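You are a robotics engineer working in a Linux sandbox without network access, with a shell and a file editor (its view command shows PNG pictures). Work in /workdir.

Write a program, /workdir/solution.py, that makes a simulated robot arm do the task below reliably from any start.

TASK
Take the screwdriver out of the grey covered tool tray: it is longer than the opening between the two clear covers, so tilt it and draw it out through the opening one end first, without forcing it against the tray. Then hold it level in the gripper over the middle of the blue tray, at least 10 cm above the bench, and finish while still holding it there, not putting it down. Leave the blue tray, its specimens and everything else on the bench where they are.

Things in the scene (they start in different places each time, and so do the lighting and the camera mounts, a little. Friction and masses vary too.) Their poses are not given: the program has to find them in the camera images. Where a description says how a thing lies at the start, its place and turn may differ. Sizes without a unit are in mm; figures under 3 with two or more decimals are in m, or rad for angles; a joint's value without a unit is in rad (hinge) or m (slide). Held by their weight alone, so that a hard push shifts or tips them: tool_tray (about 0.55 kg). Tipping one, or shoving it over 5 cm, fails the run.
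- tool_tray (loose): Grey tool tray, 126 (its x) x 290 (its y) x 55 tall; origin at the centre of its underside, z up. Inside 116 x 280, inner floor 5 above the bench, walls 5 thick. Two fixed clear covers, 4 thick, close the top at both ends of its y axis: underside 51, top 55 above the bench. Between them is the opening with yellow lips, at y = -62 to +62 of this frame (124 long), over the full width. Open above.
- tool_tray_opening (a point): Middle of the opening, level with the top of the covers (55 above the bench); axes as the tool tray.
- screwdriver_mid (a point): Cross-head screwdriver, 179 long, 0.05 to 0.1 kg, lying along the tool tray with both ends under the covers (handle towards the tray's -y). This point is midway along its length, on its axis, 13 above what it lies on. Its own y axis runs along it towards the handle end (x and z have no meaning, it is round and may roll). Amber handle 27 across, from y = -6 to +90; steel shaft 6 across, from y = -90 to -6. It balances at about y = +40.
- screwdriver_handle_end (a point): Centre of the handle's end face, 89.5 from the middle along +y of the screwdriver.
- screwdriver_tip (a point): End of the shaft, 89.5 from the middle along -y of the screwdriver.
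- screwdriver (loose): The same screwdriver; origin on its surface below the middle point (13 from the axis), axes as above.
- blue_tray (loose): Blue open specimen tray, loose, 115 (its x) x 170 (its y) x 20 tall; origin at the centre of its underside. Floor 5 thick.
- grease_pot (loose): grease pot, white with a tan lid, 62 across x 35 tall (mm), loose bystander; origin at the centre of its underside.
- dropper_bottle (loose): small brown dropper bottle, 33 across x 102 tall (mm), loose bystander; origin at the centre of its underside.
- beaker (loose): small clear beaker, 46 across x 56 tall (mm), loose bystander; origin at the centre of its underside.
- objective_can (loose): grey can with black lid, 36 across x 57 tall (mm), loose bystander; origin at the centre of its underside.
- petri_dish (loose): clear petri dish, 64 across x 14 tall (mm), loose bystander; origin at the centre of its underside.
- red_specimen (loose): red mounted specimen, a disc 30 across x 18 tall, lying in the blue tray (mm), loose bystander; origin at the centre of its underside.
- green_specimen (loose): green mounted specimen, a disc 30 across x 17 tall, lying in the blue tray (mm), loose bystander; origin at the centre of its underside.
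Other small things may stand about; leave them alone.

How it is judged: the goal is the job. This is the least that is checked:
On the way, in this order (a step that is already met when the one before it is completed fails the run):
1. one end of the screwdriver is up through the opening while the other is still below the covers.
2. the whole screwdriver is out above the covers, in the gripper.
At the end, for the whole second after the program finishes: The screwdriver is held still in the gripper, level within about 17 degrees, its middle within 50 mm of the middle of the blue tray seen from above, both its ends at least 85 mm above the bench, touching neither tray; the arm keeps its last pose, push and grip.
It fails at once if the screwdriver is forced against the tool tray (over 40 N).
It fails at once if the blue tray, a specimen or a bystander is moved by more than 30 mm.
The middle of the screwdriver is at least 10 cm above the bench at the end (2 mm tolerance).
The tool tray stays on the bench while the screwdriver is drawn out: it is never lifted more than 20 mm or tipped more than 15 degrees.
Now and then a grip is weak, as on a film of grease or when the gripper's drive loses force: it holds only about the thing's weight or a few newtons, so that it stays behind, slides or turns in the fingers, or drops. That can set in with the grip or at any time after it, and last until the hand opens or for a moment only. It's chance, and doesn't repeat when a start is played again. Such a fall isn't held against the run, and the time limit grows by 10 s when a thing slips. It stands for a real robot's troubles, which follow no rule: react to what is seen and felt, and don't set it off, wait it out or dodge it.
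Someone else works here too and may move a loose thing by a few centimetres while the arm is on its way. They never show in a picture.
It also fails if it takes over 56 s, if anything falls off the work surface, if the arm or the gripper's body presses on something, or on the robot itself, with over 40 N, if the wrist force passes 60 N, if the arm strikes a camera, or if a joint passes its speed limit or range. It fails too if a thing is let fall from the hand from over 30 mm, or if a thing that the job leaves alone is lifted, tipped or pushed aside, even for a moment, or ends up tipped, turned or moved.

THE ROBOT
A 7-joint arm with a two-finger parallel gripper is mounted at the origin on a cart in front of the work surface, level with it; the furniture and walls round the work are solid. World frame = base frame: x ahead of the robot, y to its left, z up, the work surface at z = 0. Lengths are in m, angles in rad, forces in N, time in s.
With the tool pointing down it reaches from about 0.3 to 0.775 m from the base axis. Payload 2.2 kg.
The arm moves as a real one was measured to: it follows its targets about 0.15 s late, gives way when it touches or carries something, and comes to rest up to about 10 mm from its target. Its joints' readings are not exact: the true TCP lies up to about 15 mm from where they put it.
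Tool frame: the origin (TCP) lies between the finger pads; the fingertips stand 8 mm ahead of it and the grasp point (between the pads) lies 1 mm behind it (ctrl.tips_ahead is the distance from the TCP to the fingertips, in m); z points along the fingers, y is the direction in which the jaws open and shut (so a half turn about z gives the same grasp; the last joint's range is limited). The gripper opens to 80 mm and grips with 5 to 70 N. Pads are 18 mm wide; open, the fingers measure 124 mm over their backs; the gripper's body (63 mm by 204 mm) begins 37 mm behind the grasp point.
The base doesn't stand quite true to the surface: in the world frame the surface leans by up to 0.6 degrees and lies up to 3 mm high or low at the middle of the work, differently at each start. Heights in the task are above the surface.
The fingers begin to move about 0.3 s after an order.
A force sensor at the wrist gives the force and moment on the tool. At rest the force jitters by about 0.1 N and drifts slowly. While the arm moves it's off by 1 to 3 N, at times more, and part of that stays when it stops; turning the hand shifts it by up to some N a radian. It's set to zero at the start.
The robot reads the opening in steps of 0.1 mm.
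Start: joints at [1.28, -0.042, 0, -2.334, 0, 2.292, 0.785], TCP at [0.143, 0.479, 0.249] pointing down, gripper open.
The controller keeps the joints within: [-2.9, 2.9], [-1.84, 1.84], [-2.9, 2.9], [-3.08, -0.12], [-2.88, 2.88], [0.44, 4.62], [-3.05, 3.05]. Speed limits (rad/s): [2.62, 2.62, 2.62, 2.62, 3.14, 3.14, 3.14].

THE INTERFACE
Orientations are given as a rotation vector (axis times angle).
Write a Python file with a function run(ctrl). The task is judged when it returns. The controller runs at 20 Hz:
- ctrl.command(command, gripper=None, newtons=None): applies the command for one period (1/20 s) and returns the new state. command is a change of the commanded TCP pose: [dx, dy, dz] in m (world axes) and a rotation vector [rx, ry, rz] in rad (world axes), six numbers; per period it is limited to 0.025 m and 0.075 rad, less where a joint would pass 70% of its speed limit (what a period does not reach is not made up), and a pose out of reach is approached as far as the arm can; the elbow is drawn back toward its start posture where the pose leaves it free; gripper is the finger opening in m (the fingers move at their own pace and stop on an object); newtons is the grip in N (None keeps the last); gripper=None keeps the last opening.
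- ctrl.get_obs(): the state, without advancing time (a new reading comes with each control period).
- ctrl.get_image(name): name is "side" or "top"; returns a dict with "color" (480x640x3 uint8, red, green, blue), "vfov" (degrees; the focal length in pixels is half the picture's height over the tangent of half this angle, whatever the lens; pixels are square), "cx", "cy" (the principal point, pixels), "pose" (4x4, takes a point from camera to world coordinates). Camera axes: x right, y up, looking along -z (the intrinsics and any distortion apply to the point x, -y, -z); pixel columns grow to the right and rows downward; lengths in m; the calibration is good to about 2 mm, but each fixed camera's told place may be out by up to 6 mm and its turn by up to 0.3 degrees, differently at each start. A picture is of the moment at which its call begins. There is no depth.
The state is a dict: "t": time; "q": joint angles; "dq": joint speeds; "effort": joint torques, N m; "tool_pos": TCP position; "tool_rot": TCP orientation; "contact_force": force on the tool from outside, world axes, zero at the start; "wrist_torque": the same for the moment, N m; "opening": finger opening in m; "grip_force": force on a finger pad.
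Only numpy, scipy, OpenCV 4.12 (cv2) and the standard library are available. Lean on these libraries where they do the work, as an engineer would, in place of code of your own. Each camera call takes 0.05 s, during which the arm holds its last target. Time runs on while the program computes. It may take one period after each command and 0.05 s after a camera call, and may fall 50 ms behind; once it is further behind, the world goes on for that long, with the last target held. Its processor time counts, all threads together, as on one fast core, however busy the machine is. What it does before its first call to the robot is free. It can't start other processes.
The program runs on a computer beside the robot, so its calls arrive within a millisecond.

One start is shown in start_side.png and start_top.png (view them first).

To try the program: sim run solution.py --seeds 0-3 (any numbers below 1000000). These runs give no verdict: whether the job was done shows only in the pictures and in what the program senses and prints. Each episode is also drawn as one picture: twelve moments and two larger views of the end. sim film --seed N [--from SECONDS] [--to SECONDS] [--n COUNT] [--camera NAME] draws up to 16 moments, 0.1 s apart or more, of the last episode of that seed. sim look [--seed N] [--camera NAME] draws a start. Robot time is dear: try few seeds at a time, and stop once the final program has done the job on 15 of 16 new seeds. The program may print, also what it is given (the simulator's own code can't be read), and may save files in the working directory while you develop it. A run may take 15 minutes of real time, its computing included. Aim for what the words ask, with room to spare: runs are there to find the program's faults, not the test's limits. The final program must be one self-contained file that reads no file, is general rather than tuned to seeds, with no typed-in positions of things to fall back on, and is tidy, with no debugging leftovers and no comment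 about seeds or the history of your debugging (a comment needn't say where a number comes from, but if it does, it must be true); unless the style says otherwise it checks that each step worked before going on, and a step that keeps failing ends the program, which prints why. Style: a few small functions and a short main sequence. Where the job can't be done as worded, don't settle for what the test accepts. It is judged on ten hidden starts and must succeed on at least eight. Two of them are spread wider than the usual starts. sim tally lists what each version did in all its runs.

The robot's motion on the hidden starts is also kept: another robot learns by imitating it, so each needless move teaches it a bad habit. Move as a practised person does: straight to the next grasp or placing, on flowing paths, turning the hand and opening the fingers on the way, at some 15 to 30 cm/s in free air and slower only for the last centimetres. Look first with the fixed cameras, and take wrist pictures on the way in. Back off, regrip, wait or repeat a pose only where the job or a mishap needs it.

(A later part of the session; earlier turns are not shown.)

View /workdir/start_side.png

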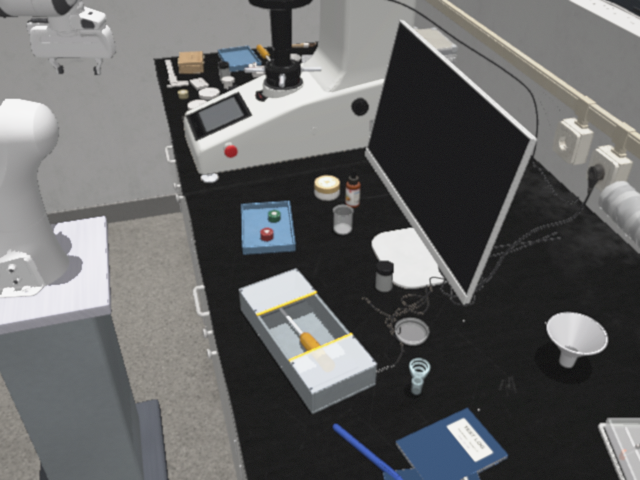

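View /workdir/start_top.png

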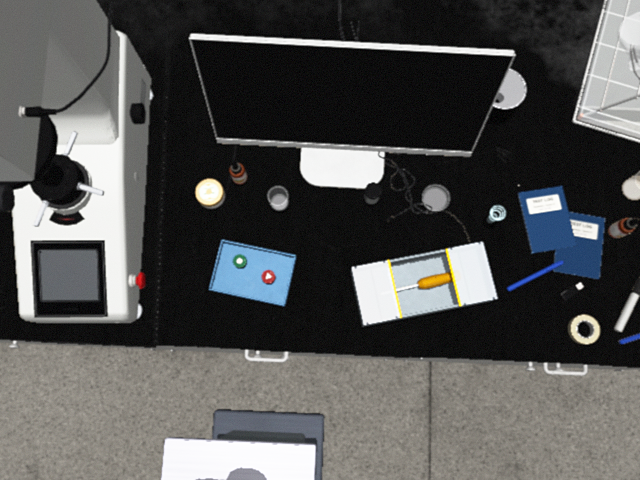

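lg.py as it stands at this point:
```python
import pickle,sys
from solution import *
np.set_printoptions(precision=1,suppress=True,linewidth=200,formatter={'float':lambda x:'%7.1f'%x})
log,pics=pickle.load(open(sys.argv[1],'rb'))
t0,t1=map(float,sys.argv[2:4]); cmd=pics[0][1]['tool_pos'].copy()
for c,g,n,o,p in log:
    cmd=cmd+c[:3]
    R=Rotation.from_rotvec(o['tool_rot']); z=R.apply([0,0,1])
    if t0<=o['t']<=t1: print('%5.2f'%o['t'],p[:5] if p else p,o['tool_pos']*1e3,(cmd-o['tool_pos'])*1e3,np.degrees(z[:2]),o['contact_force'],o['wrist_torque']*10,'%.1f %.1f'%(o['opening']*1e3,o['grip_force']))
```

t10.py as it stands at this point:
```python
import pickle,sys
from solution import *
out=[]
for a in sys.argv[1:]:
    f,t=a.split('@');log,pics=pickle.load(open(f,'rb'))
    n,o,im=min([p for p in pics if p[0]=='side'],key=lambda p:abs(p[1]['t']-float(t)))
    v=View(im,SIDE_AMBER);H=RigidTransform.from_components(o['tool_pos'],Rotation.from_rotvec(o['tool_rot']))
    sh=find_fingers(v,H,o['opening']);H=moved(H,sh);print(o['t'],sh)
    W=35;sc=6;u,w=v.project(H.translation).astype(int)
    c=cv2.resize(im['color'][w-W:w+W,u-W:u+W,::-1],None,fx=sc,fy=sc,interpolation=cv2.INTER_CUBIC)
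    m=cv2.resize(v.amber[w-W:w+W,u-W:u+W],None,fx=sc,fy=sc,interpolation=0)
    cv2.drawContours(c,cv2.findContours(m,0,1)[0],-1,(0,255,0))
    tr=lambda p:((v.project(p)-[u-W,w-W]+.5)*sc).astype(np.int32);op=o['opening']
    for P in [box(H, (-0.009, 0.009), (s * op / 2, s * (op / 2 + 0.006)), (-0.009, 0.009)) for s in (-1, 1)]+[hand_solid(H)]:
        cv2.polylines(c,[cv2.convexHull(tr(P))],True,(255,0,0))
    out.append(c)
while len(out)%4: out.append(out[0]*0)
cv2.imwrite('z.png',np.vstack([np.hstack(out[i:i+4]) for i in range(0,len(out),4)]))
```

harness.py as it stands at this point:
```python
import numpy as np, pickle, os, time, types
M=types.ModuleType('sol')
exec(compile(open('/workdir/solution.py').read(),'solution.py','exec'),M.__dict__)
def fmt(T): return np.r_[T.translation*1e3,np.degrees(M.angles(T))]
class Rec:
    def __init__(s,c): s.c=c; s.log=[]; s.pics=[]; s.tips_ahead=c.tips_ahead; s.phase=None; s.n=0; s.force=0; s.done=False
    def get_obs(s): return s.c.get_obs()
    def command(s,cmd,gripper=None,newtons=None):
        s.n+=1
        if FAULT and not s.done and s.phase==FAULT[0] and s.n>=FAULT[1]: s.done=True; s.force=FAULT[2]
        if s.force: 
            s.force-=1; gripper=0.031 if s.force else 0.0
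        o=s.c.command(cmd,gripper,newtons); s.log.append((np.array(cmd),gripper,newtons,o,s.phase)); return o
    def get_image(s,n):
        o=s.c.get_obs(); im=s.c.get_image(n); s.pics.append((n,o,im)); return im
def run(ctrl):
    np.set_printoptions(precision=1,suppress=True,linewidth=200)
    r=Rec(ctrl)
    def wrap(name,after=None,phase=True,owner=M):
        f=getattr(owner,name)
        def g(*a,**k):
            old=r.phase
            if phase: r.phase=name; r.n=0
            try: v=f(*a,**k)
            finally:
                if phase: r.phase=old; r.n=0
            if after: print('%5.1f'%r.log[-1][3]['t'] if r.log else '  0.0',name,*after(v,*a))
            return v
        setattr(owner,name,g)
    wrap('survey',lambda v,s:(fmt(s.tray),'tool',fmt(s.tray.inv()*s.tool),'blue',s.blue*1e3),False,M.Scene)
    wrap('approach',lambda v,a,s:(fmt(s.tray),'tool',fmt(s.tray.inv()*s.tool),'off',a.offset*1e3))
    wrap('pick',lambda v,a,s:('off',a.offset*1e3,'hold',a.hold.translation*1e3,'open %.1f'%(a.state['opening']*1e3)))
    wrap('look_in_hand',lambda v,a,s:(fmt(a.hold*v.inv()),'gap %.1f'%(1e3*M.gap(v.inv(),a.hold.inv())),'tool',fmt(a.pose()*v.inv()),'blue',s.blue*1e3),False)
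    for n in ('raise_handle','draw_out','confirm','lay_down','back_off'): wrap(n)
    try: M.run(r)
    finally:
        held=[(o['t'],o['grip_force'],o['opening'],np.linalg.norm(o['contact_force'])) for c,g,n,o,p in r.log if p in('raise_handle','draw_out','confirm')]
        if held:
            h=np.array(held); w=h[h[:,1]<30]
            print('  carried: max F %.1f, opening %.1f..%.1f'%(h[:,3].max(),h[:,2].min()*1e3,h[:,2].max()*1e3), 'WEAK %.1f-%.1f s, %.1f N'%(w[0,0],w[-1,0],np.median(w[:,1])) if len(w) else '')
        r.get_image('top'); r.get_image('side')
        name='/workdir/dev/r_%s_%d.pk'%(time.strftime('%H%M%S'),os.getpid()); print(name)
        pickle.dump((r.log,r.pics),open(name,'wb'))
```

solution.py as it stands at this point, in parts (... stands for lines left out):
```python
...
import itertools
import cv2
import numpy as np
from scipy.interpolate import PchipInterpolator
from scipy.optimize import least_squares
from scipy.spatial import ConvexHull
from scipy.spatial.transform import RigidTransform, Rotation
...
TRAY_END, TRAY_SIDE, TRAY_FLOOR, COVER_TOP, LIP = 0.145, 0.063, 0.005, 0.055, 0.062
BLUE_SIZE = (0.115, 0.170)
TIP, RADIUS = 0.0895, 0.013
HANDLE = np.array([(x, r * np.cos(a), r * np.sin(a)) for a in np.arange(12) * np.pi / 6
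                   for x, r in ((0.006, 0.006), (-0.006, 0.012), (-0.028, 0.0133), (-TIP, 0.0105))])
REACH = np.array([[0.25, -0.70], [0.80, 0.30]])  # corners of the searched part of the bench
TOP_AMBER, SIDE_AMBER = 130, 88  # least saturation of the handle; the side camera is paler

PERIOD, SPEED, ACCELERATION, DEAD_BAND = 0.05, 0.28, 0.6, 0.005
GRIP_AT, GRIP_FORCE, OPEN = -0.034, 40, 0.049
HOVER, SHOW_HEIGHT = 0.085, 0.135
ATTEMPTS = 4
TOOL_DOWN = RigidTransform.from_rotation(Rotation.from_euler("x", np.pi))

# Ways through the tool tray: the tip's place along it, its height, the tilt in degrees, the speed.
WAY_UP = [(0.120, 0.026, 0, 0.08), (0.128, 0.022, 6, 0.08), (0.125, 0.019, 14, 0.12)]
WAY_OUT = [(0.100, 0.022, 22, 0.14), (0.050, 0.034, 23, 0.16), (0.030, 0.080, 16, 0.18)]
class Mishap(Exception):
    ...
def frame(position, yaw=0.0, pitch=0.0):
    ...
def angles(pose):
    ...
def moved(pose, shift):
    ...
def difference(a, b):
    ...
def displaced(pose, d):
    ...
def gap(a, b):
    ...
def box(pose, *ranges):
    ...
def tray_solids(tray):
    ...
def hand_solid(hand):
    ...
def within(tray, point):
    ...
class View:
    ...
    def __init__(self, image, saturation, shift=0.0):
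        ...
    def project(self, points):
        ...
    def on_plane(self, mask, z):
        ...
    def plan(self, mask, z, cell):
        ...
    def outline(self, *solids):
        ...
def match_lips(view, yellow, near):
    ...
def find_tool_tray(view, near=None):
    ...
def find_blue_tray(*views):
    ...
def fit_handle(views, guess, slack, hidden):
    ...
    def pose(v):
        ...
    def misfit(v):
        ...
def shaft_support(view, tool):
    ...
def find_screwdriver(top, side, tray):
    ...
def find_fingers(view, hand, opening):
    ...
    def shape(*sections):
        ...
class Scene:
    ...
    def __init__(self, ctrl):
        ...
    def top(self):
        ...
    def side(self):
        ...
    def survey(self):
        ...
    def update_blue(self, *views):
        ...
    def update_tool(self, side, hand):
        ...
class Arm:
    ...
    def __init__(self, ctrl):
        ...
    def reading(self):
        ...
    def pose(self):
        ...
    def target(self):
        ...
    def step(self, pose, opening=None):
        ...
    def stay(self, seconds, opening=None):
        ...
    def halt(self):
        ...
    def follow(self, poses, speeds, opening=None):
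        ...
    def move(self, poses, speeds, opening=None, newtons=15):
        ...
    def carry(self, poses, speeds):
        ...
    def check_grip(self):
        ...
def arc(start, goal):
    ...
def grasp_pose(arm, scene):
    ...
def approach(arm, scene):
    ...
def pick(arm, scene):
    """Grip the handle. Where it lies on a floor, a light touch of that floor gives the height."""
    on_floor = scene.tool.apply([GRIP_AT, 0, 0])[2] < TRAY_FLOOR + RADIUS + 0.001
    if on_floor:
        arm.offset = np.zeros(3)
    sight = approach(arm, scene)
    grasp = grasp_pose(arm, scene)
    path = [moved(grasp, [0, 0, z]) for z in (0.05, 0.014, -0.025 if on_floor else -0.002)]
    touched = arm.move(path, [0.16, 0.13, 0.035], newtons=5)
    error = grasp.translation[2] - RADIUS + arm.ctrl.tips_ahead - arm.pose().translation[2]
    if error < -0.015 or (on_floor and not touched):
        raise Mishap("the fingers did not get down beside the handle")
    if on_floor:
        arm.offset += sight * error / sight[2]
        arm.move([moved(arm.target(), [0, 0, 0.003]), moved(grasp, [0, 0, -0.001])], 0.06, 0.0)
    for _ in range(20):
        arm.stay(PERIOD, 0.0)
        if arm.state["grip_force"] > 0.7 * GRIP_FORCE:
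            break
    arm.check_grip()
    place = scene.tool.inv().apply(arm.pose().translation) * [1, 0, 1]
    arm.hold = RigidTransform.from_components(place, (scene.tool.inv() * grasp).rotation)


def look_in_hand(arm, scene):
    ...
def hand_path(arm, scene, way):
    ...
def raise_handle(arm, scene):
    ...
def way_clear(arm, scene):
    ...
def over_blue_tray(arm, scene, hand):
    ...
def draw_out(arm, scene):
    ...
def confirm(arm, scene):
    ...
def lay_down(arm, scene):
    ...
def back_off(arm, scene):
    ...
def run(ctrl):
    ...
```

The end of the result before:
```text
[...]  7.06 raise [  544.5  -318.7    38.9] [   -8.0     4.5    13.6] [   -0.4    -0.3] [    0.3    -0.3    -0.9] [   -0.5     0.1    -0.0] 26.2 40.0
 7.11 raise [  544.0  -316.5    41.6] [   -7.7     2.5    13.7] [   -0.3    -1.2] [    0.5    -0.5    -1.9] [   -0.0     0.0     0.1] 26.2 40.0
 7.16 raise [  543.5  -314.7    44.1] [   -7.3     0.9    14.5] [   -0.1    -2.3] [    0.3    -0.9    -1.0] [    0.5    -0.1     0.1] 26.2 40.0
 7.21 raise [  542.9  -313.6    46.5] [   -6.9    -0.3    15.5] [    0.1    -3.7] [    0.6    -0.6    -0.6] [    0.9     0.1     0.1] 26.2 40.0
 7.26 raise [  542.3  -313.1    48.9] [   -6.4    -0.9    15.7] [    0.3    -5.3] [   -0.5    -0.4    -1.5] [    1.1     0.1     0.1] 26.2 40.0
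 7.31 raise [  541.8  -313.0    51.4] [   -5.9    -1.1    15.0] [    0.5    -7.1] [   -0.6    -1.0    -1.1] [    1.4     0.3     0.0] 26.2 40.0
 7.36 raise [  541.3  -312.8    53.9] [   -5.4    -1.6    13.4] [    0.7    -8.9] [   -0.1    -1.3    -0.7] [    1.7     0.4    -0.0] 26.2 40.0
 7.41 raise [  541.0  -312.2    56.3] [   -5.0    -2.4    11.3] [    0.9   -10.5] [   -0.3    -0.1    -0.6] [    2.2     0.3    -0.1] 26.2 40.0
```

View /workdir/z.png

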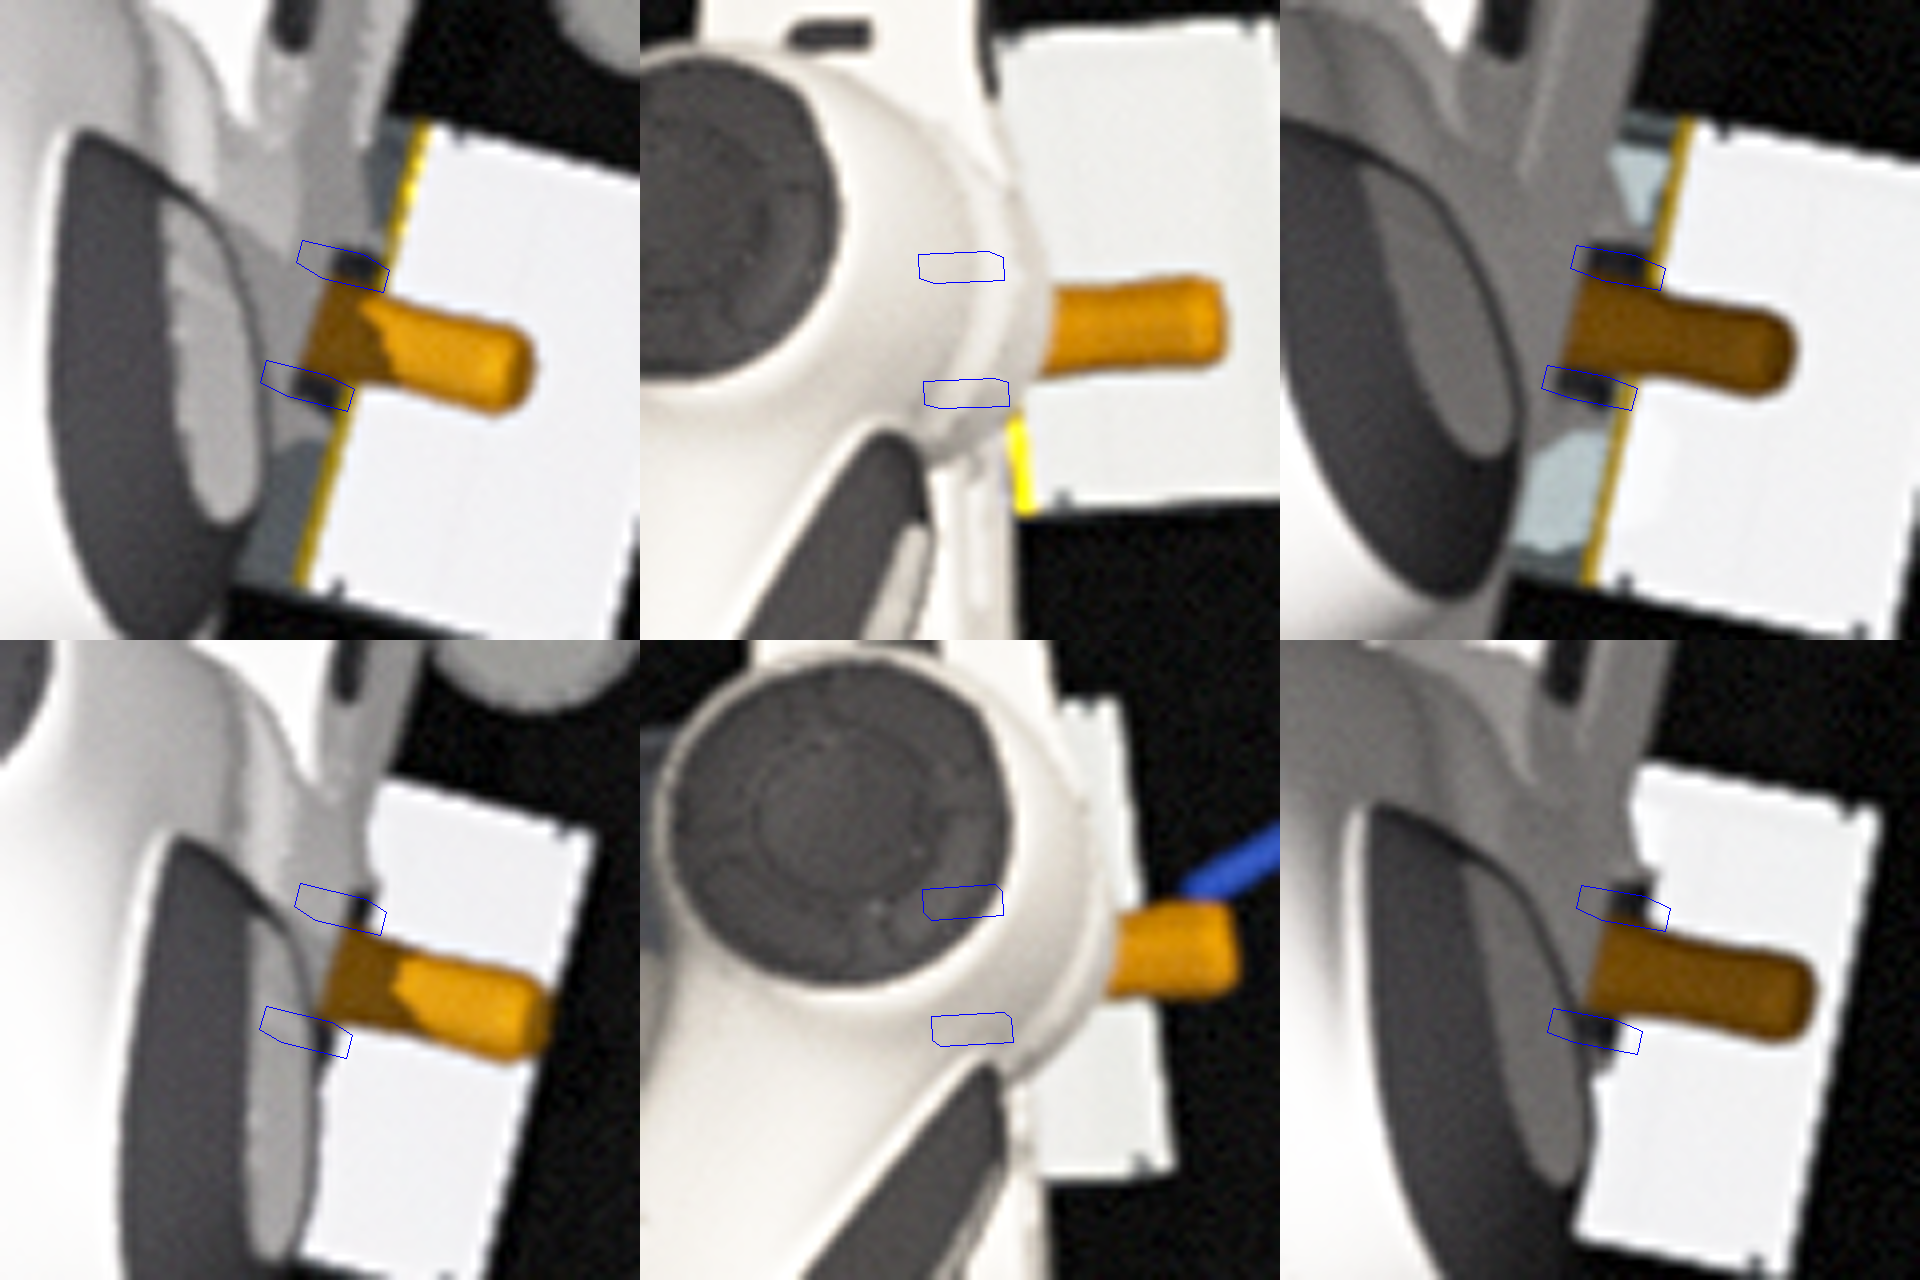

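```bash
cd /workdir; python3 - <<'E'
s=open('solution.py').read()
def rep(a,b):
    global s
    assert s.count(a)==1,(a,s.count(a)); s=s.replace(a,b)
rep("arm.move([moved(arm.target(), [0, 0, 0.003]), moved(grasp, [0, 0, -0.001])], 0.06, 0.0)","arm.move([moved(grasp, [0, 0, -0.0025])], 0.06, 0.0)")
rep("arm.offset = np.zeros(3)\n    sight","arm.offset = np.array([0, 0, -SAG])\n    sight")
rep("PERIOD, SPEED, ACCELERATION, DEAD_BAND = 0.05, 0.28, 0.6, 0.005","PERIOD, SPEED, ACCELERATION = 0.05, 0.28, 0.6\nDEAD_BAND = 0.0045  # half the play in height that the joints' friction leaves\nSAG = 0.007  # first guess of how far the hand hangs below its reading")
rep("(0.05, 0.014, -0.025","(0.05, 0.012, -0.025")
open('solution.py','w').write(s)
E
sed -i 's/gripper=0.031 if/gripper=0.030 if/' harness.py
i=11; for F in "('raise_handle',10,5)" "('raise_handle',19,5)" "('draw_out',6,5)" "('draw_out',14,5)"; do (echo "FAULT=$F"; cat harness.py) > hf$i.py; (echo $F; sim run hf$i.py --seeds $i) > o$i.txt & i=$((i+1)); done; wait; cat o1[1-4].txt
```

```text
('raise_handle',10,5)
seed 11: ran (18.62 s, 0.38 s of it while the program computed)
  peaks (forces smoothed over 0.04 s; joint_speed as a share of its limit): {'wrist_N': 7.03, 'joint_speed': 0.5}
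  printed:
      0.0 survey [510.  -45.1   0.   74.9  -0. ] tool [-2.9 -0.8 18.   0.6 -0. ] blue [ 511.1 -441.2]
      3.3 approach [510.  -45.1   0.   74.9  -0. ] tool [-2.9 -0.8 18.   0.6 -0. ] off [-11.5   4.2  -4.3]
      5.4 pick off [-11.7   2.9  -3.4] hold [-33.5   0.   -1.2] open 26.2
    Attempt 1 failed at 6.5 s: the handle is not between the pads.
      9.0 survey [509.6 -45.    0.   75.   -0. ] tool [35.2  4.6 18.  -0.3 -0. ] blue [ 511.1 -441.2]
     11.2 approach [509.6 -45.    0.   75.   -0. ] tool [35.2  4.6 18.  -0.3 -0. ] off [-13.6   4.   -5.3]
     13.3 pick off [-14.2   1.   -3.3] hold [-32.3   0.   -1. ] open 26.2
     14.2 look_in_hand [-1.4  0.  -1.  -0.4  0.8] gap 1.9 tool [516.3  -3.5  40.1  75.   12.9] blue [ 511.1 -441.2]
     17.1 look_in_hand [ 1.4 -1.2  0.1 -1.3 -1.5] gap 3.1 tool [ 520.5 -438.2  131.6   73.7   -1.8] blue [ 511.1 -441.2]
    Done: the screwdriver is held level over the blue tray.
      carried: max F 3.5, opening 19.2..29.9 WEAK 6.2-6.5 s, 0.0 N
    /workdir/dev/r_075752_1911.pk
seed 11 drawn, picture: /workdir/pics/film_31_11.png
1 run
('raise_handle',19,5)
seed 12: ran (20.89 s, 0.49 s of it while the program computed)
  peaks (forces smoothed over 0.04 s; joint_speed as a share of its limit): {'wrist_N': 7.93, 'joint_speed': 0.29}
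  printed:
      0.0 survey [ 538.2 -355.9    0.    79.4   -0. ] tool [-10.   -3.6  18.   -1.5  -0. ] blue [579.3 -21.3]
      4.4 approach [ 538.2 -355.9    0.    79.4   -0. ] tool [-10.   -3.6  18.   -1.5  -0. ] off [-2.2  2.6 -5. ]
      6.4 pick off [ -0.5   8.2 -10.6] hold [-37.1   0.    0.4] open 26.2
      7.6 look_in_hand [-0.5 -0.1 -0.1 -0.9  0.2] gap 1.4 tool [ 544.2 -315.1   40.1   78.6   12.3] blue [579.3 -21.3]
    Attempt 1 failed at 7.9 s: the handle is not between the pads.
     10.7 survey [ 538.1 -355.9    0.    79.5   -0. ] tool [39.3  4.4 18.  -0.8 -0. ] blue [579.3 -21.3]
     13.2 approach [ 538.1 -355.9    0.    79.5   -0. ] tool [39.3  4.4 18.  -0.8 -0. ] off [-2.5  1.7 -6. ]
     15.3 pick off [-1.4  5.7 -9.7] hold [-36.2   0.    0.5] open 26.2
     16.2 look_in_hand [ 0.1 -0.4  0.1 -0.6 -0.8] gap 1.3 tool [ 546.1 -313.4   39.6   79.6   10.4] blue [579.3 -21.3]
     19.4 look_in_hand [ 0.5  0.5  0.4  0.2 -3.9] gap 5.9 tool [575.6 -23.6 136.6  79.   -4.3] blue [579.3 -21.3]
    Done: the screwdriver is held level over the blue tray.
      carried: max F 3.4, opening 19.2..29.9 WEAK 7.6-7.9 s, 0.0 N
    /workdir/dev/r_075751_1914.pk
seed 12 drawn, picture: /workdir/pics/film_32_12.png
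1 run
('draw_out',6,5)
seed 13: ran (37.4 s, 0.7 s of it while the program computed)
  peaks (forces smoothed over 0.04 s; joint_speed as a share of its limit): {'wrist_N': 12.45, 'joint_speed': 0.31}
  printed:
      0.0 survey [ 529.4 -272.5    0.    82.2   -0. ] tool [-4.2 -5.9 18.  -2.3 -0. ] blue [638.4 130.2]
      4.1 approach [ 529.4 -272.5    0.    82.2   -0. ] tool [-4.2 -5.9 18.  -2.3 -0. ] off [ 0.9  2.7 -3.6]
      6.1 pick off [ 1.9  7.  -7.3] hold [-36.6   0.   -0.1] open 26.2
      7.3 look_in_hand [ 0.6  0.   0.4 -0.8  0.3] gap 1.7 tool [ 533.7 -230.4   40.5   81.5   12.9] blue [638.4 130.2]
    Attempt 1 failed at 8.7 s: the handle is not between the pads.
     11.2 survey [ 530.3 -272.9    0.    82.4   -0. ] tool [ 45.4 -25.8  18.    4.6  -0. ] blue [638.4 130.2]
     13.4 approach [ 530.3 -272.9    0.    82.4   -0. ] tool [ 45.4 -25.8  18.    4.6  -0. ] off [ 0.6  1.8 -4.6]
    Attempt 2 failed at 14.2 s: the fingers did not get down beside the handle.
     17.5 survey [ 530.9 -272.8    0.    82.3   -0. ] tool [ 44.7 -21.7  18.    9.7  -0. ] blue [638.4 130.2]
     19.8 approach [ 530.9 -272.8    0.    82.3   -0. ] tool [ 44.7 -21.7  18.    9.7  -0. ] off [ 1.7  1.5 -4.7]
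     21.4 pick off [  6.2  19.8 -19.6] hold [-25.9   0.    1.7] open 23.6
     22.6 look_in_hand [ -4.1   1.3  -1.8   4.7 -12.7] gap 22.8 tool [ 533.7 -231.1   40.4   86.    -0.9] blue [638.4 130.2]
    Attempt 3 failed at 22.6 s: the handle has not come up with the hand.
     27.0 survey [ 532.5 -273.9    0.    82.2   -0. ] tool [19.9  5.1 18.   6.5 -0. ] blue [638.4 130.2]
     29.4 approach [ 532.5 -273.9    0.    82.2   -0. ] tool [19.9  5.1 18.   6.5 -0. ] off [ 2.3  0.8 -5.3]
     31.4 pick off [ 2.7  2.9 -7.1] hold [-30.7   0.   -0. ] open 26.2
     32.5 look_in_hand [-0.1 -0.2  0.  -0.8 -0.6] gap 1.4 tool [ 537.  -228.6   40.6   81.2   11.2] blue [638.4 130.2]
     35.9 look_in_hand [ 0.1  3.  -0.  -0.2  1.4] gap 4.0 tool [638.  136.  134.1  81.2   0.7] blue [638.4 130.2]
    Done: the screwdriver is held level over the blue tray.
      carried: max F 3.1, opening 18.7..29.9 WEAK 8.0-8.2 s, 0.0 N
    /workdir/dev/r_075813_1925.pk
seed 13 drawn, picture: /workdir/pics/film_34_13.png
1 run
('draw_out',14,5)
seed 14: ran (19.62 s, 0.42 s of it while the program computed)
  peaks (forces smoothed over 0.04 s; joint_speed as a share of its limit): {'wrist_N': 9.83, 'joint_speed': 0.33}
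  printed:
      0.0 survey [ 555.5 -300.1    0.   101.7   -0. ] tool [ 2.4 -0.2 18.   1.  -0. ] blue [482.2 -15.8]
      4.2 approach [ 555.5 -300.1    0.   101.7   -0. ] tool [ 2.4 -0.2 18.   1.  -0. ] off [-3.2  6.8 -0.8]
      6.2 pick off [-0.6 14.9 -8.4] hold [-38.8   0.    0.3] open 26.2
      7.3 look_in_hand [ 0.8 -0.9  0.4 -2.5  1.7] gap 4.6 tool [ 547.4 -258.6   39.1   99.1   13.3] blue [482.2 -15.8]
    Attempt 1 failed at 8.7 s: the handle is not between the pads.
     11.3 survey [ 555.6 -300.9    0.   101.8   -0. ] tool [-54.8   7.   69.8  -0.6   2.1] blue [482.2 -15.8]
     13.9 approach [ 555.6 -300.9    0.   101.8   -0. ] tool [-54.8   7.   69.8  -0.6   2.1] off [-0.6 14.9 -8.4]
     15.7 pick off [-0.6 14.9 -8.4] hold [-26.    0.   -1.1] open 26.2
     18.1 look_in_hand [ 1.7 -0.2  0.8 -0.5 -2.2] gap 3.5 tool [477.5  -6.4 138.9 100.4  -3.2] blue [482.2 -15.8]
    Done: the screwdriver is held level over the blue tray.
      carried: max F 3.5, opening 19.2..29.9 WEAK 8.3-8.7 s, 0.0 N
    /workdir/dev/r_075748_1919.pk
seed 14 drawn, picture: /workdir/pics/film_33_14.png
1 run
```

View /workdir/pics/film_34_13.png

```bash
cd /workdir; python3 lg.py dev/r_075813_1925.pk 7.6 9.2; echo; python3 lg.py dev/r_075813_1925.pk 13.9 14.4; echo;  python3 lg.py dev/r_075813_1925.pk 20.3 21.5; python3 t10.py dev/r_075748_1919.pk@13.9 dev/r_075813_1925.pk@13.4 dev/r_075813_1925.pk@19.8 dev/r_075813_1925.pk@22.6
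```

View /workdir/z.png

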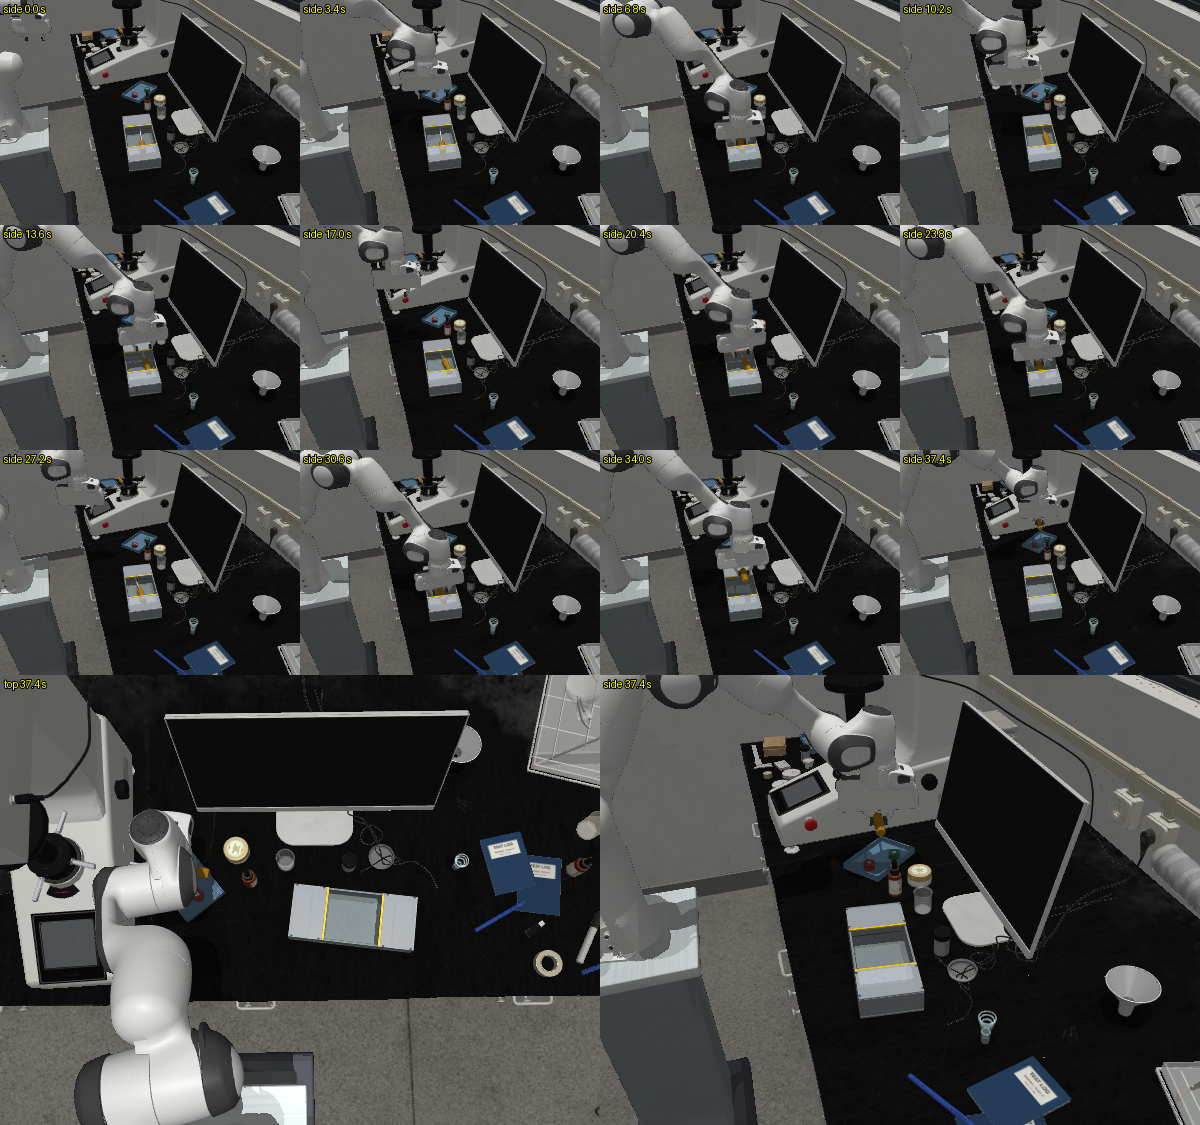

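```text
 7.63 draw_ [  525.1  -278.4    59.9] [   -2.6    -9.0    13.5] [   -2.6   -15.1] [   -0.6    -0.3    -0.8] [    4.4    -0.5    -0.0] 26.2 40.0
 7.68 draw_ [  524.6  -281.6    61.6] [   -2.4    -9.8    15.5] [   -2.7   -15.9] [    0.1     1.0    -1.1] [    4.4    -0.7     0.0] 26.2 40.0
 7.73 draw_ [  524.3  -285.1    64.1] [   -2.5   -11.1    16.6] [   -2.7   -17.0] [    0.9     0.8    -0.9] [    4.5    -0.7    -0.1] 26.2 40.0
 7.78 draw_ [  524.1  -288.7    67.2] [   -2.8   -13.4    16.6] [   -2.9   -18.3] [    0.9     0.4     0.1] [    4.9    -0.7    -0.1] 26.2 40.0
 7.83 draw_ [  523.9  -292.3    70.8] [   -3.5   -16.9    15.4] [   -3.0   -19.6] [    0.8     1.4    -0.7] [    5.4    -0.8    -0.0] 26.2 40.0
 7.88 draw_ [  523.6  -296.0    74.3] [   -4.0   -20.6    13.7] [   -3.1   -20.6] [    0.9     2.3    -0.9] [    5.8    -1.2     0.2] 26.2 40.0
 7.93 draw_ [  522.8  -300.4    77.6] [   -4.0   -23.7    12.0] [   -3.1   -21.3] [    1.6     1.3     0.1] [    6.5    -1.2     0.1] 26.2 40.0
 7.98 draw_ [  521.3  -306.1    80.6] [   -3.4   -25.7    10.8] [   -3.2   -21.9] [    0.9     0.7     0.2] [    6.6    -1.1     0.2] 28.1 0.0
 8.03 draw_ [  519.3  -313.4    83.6] [   -2.3   -26.2     9.9] [   -3.2   -22.3] [    0.3     0.3     0.7] [    5.7    -0.6     0.0] 29.4 0.0
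 8.08 draw_ [  517.4  -321.3    86.5] [   -0.9   -25.1     9.7] [   -3.3   -22.7] [   -0.3    -0.0    -0.4] [    5.6    -0.6    -0.1] 29.8 0.0
 8.13 draw_ [  515.7  -329.1    89.2] [    0.5   -22.6    10.6] [   -3.3   -23.0] [    0.2     0.5    -0.1] [    5.5    -0.5    -0.1] 29.9 0.0
 8.18 draw_ [  514.4  -336.9    91.7] [    1.5   -20.4    13.1] [   -3.3   -23.2] [    0.8     1.5    -1.1] [    6.0    -0.9    -0.0] 27.8 0.0
 8.23 draw_ [  513.5  -344.5    94.5] [    2.2   -18.1    16.2] [   -3.2   -23.3] [   -0.4     0.7    -0.5] [    6.0    -0.3    -0.3] 23.8 0.1
 8.28 draw_ [  513.4  -351.7    97.6] [    2.2   -15.5    19.1] [   -3.0   -23.4] [   -0.9     1.5    -1.5] [    6.3    -0.4    -0.3] 21.2 34.4
 8.33 draw_ [  514.1  -358.3   101.1] [    1.5   -12.0    20.8] [   -2.6   -23.1] [   -0.0     1.5    -1.9] [    5.9    -0.4     0.0] 21.1 34.3
 8.38 draw_ [  515.0  -364.4   105.0] [    0.7    -6.9    21.2] [   -2.2   -22.5] [   -0.4     1.6    -1.9] [    5.7    -0.9     0.2] 21.1 34.3
 8.43 draw_ [  515.3  -369.9   109.3] [    1.3     1.9    20.6] [   -1.9   -21.5] [    1.2     1.2    -0.5] [    4.9    -0.7     0.1] 21.1 34.3
 8.48 draw_ [  515.4  -374.2   114.0] [    2.8    12.9    19.1] [   -1.6   -20.3] [   -0.2    -0.8    -1.3] [    3.6    -0.2     0.0] 21.1 34.3
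 8.53 draw_ [  515.6  -376.3   118.8] [    4.7    23.7    17.2] [   -1.5   -18.7] [   -0.3    -1.4    -1.1] [    2.4     0.3     0.0] 21.1 34.3
 8.58 draw_ [  516.5  -374.9   123.2] [    6.2    32.8    15.3] [   -1.3   -17.0] [   -0.4    -2.2    -1.5] [    0.8     0.6    -0.1] 21.1 34.2
 8.63 draw_ [  518.4  -369.7   127.2] [    7.2    39.9    13.7] [   -1.1   -15.2] [    1.0    -2.3     0.0] [   -0.9     1.0     0.1] 21.1 35.0
 8.68 draw_ [  521.3  -360.8   130.4] [    7.5    44.8    12.3] [   -0.9   -13.4] [    0.3    -2.0     0.2] [   -0.3     0.5    -0.1] 18.7 32.8
 8.73 back_ [  525.5  -348.7   133.4] [   -3.6    -9.8     2.5] [   -0.7   -11.6] [    0.2    -1.9     1.7] [    1.1     0.7    -0.0] 8.8 0.0
 8.78 back_ [  530.4  -335.7   136.3] [   -8.9   -24.0    -0.8] [   -0.6   -10.0] [   -0.1     4.8     0.1] [    7.5    -0.4     0.2] 3.1 0.0
 8.83 back_ [  534.3  -329.5   139.2] [  -13.7   -32.7    -4.3] [   -0.2    -9.7] [    1.8     4.1     1.3] [    5.9    -2.7     0.8] 1.0 0.0
 8.88 back_ [  534.3  -329.8   140.1] [  -15.0   -35.6    -6.0] [   -0.2    -9.8] [    1.0     1.5     1.3] [    3.6    -1.5     0.5] 0.4 0.0
 8.93 back_ [  531.3  -333.3   139.6] [  -13.3   -35.2    -6.5] [   -0.4    -9.9] [   -1.4     1.9    -0.3] [    2.9    -0.6     0.3] 0.4 0.0
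 8.98 back_ [  527.0  -338.1   138.8] [  -10.0   -33.1    -5.4] [   -0.7   -10.0] [   -2.0     0.0    -0.4] [    2.1     0.2     0.1] 0.4 0.0
 9.03 back_ [  522.7  -342.9   138.0] [   -6.3   -30.6    -3.6] [   -1.1   -10.2] [    0.3     0.2    -1.0] [    1.6     0.5    -0.0] 0.4 0.0
 9.08 back_ [  519.4  -347.1   137.6] [   -3.1   -28.2    -0.3] [   -1.3   -10.4] [   -0.7    -0.6     0.1] [    1.6     0.7    -0.2] 0.4 0.0
 9.13 back_ [  517.5  -350.2   137.8] [   -1.0   -25.5     4.1] [   -1.4   -10.6] [   -0.5    -1.5     0.6] [    1.6     0.6    -0.1] 0.4 0.0
 9.18 back_ [  516.8  -352.3   138.3] [    0.1   -23.5     9.8] [   -1.4   -10.9] [   -0.7    -0.1    -0.2] [    1.9     0.5    -0.1] 0.4 0.0

13.93 pick [  546.1  -259.0    90.0] [    0.2   -20.9   -30.3] [   -0.5     0.3] [    0.3     0.1     1.3] [   -0.7     0.1     0.1] 49.0 0.0
13.98 pick [  544.6  -258.9    81.8] [    1.6   -21.1   -29.3] [   -0.5     0.3] [   -0.5    -0.1     1.2] [   -0.6     0.2     0.0] 49.0 0.0
14.03 pick [  543.4  -258.8    73.0] [    2.6   -21.2   -27.7] [   -0.5     0.3] [    0.6     0.3    -0.1] [   -0.5     0.3     0.1] 49.0 0.0
14.08 pick [  542.7  -258.6    64.3] [    3.4   -21.3   -25.5] [   -0.5     0.3] [   -0.6    -0.1    -0.0] [   -0.8     0.2     0.2] 49.0 0.0
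14.13 pick [  542.1  -258.3    56.0] [    4.2   -21.6   -22.1] [   -0.4     0.2] [   -0.7    -0.3    -0.1] [   -0.7     0.1     0.1] 49.0 0.0
14.18 pick [  541.5  -257.9    48.4] [    4.9   -22.0   -17.7] [   -0.3     0.2] [    0.0     0.8    -0.6] [   -0.7     0.2     0.1] 49.0 0.0
14.23 pick [  543.8  -258.1    44.1] [    2.8   -21.8   -15.2] [    0.3    -0.1] [    3.2    -0.3     5.2] [   -1.5    -8.5    -0.1] 49.0 2.8
14.28 back_ [  546.1  -258.0    42.1] [    0.5   -15.1     6.3] [    0.6    -0.2] [    1.8     0.3     1.2] [   -0.6    -3.0     0.1] 49.0 0.8
14.33 back_ [  546.2  -257.6    39.9] [    0.1   -15.6     8.8] [    0.6    -0.1] [    0.2    -0.7    -0.5] [   -1.1     0.2     0.0] 49.0 0.8
14.38 back_ [  546.5  -257.1    40.0] [   -0.4   -16.0     9.1] [    0.6    -0.1] [   -0.3    -0.4    -0.9] [   -1.5     2.5    -0.0] 49.0 0.4

20.34 pick [  545.4  -259.1    89.6] [   -0.0   -20.8   -30.1] [   -0.5     0.3] [   -0.7     0.3     0.5] [   -0.7     0.0     0.1] 49.0 0.0
20.39 pick [  543.7  -258.9    81.4] [    1.4   -21.0   -29.0] [   -0.5     0.3] [   -0.1    -1.2    -0.4] [   -0.7     0.3     0.0] 49.0 0.0
20.44 pick [  542.5  -258.8    72.7] [    2.6   -21.1   -27.4] [   -0.5     0.3] [    1.1    -0.8    -0.7] [   -0.5     0.4     0.0] 49.0 0.0
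20.49 pick [  541.8  -258.7    64.2] [    3.3   -21.3   -25.3] [   -0.5     0.3] [    1.7    -0.8    -0.6] [   -0.8    -0.0     0.0] 49.0 0.0
20.54 pick [  541.2  -258.3    56.0] [    4.0   -21.6   -22.0] [   -0.4     0.2] [    1.1     0.2    -1.0] [   -0.7     0.1     0.1] 49.0 0.0
20.59 pick [  540.6  -258.0    48.5] [    4.8   -22.0   -17.7] [   -0.3     0.2] [    1.7    -0.3    -1.7] [   -0.6     0.2     0.1] 49.0 0.0
20.64 pick [  541.6  -257.9    42.9] [    4.0   -22.0   -14.0] [    0.0     0.0] [    2.6    -0.7     0.9] [   -1.5    -3.8    -0.5] 49.0 0.2
20.69 pick [  542.7  -257.8    39.4] [    3.1   -22.2   -12.1] [    0.3    -0.0] [    0.7     0.2    -0.0] [   -0.3    -1.0     0.1] 49.0 0.3
20.74 pick [  542.8  -257.5    36.2] [    3.0   -22.4   -10.7] [    0.3    -0.0] [    0.7    -0.5     0.0] [   -0.3    -0.6     0.1] 49.0 0.2
20.79 pick [  542.7  -257.6    33.6] [    3.1   -22.4   -10.0] [    0.2    -0.0] [   -0.6     0.2     0.3] [    0.1    -0.0     0.2] 49.0 0.6
20.84 pick [  543.1  -257.8    32.6] [    2.7   -22.1   -10.7] [    0.3    -0.0] [   -3.1     2.2     8.0] [    3.0     2.1     0.9] 49.0 4.0
20.89 pick [  543.5  -257.9    32.8] [    2.4   -15.6     4.2] [    0.4    -0.0] [   -1.7     1.1     4.5] [    1.4     1.8     0.6] 48.9 2.2
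20.94 pick [  543.6  -257.8    32.9] [    1.8   -17.8     4.3] [    0.4     0.0] [   -2.9     0.6     4.4] [    0.4     4.0     0.2] 48.9 2.6
20.99 pick [  544.3  -257.5    33.5] [    0.5   -21.1     3.9] [    0.5     0.0] [   -0.9    -0.5    -0.5] [   -1.7     3.2    -0.2] 48.9 0.5
21.04 pick [  545.1  -257.1    34.4] [   -0.9   -24.5     3.2] [    0.6     0.0] [   -1.0     0.0    -0.6] [   -0.4     3.3    -0.1] 49.0 0.6
21.09 pick [  545.5  -257.3    35.2] [   -2.1   -27.2     2.5] [    0.7    -0.0] [   -0.5     0.6    -0.4] [    0.9     2.4     0.4] 49.0 0.4
21.14 pick [  545.7  -258.4    35.9] [   -3.2   -29.0     1.9] [    0.8    -0.0] [   -0.2     1.3    -0.1] [    1.3     1.4     0.4] 49.0 0.3
21.19 pick [  545.8  -260.6    36.6] [   -4.2   -29.8     1.2] [    0.9    -0.1] [    1.2     0.8    -0.1] [    0.2    -0.0    -0.0] 46.9 0.0
21.24 pick [  545.5  -263.7    37.4] [   -4.9   -29.6     0.3] [    1.0    -0.2] [    1.3     1.6    -0.4] [    0.3    -0.1     0.2] 42.8 0.1
21.29 pick [  544.9  -267.3    38.1] [   -5.2   -28.9    -0.4] [    1.1    -0.2] [    1.7     1.1    -0.4] [    0.2    -0.3     0.4] 38.2 0.1
21.34 pick [  543.9  -271.0    38.7] [   -5.0   -26.9    -1.2] [    1.2    -0.3] [    1.1     0.3     0.1] [   -0.1    -0.1     0.2] 33.3 0.2
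21.39 pick [  542.8  -274.5    39.1] [   -4.3   -23.7    -2.1] [    1.2    -0.3] [    0.1    -0.7     1.2] [   -0.4    -0.0     0.1] 28.3 0.2
21.44 pick [  541.6  -277.5    39.3] [   -3.5   -20.7    -2.7] [    1.3    -0.3] [    0.5    -0.8    -1.0] [   -1.0     0.7    -0.1] 23.6 28.6
21.49 raise [  540.5  -279.6    39.3] [   -2.7   -18.6    -2.4] [    1.3    -0.3] [   -0.2    -1.1    -1.2] [   -1.1     1.0     0.1] 23.1 34.3
13.875 [0. 0. 0.]
13.4333 [-0.00542725 -0.00064176 -0.00251179]
19.8417 [-0.00521033 -0.00119069 -0.0031242 ]
22.5917 [-0.00710169  0.00042607 -0.00143537]
```

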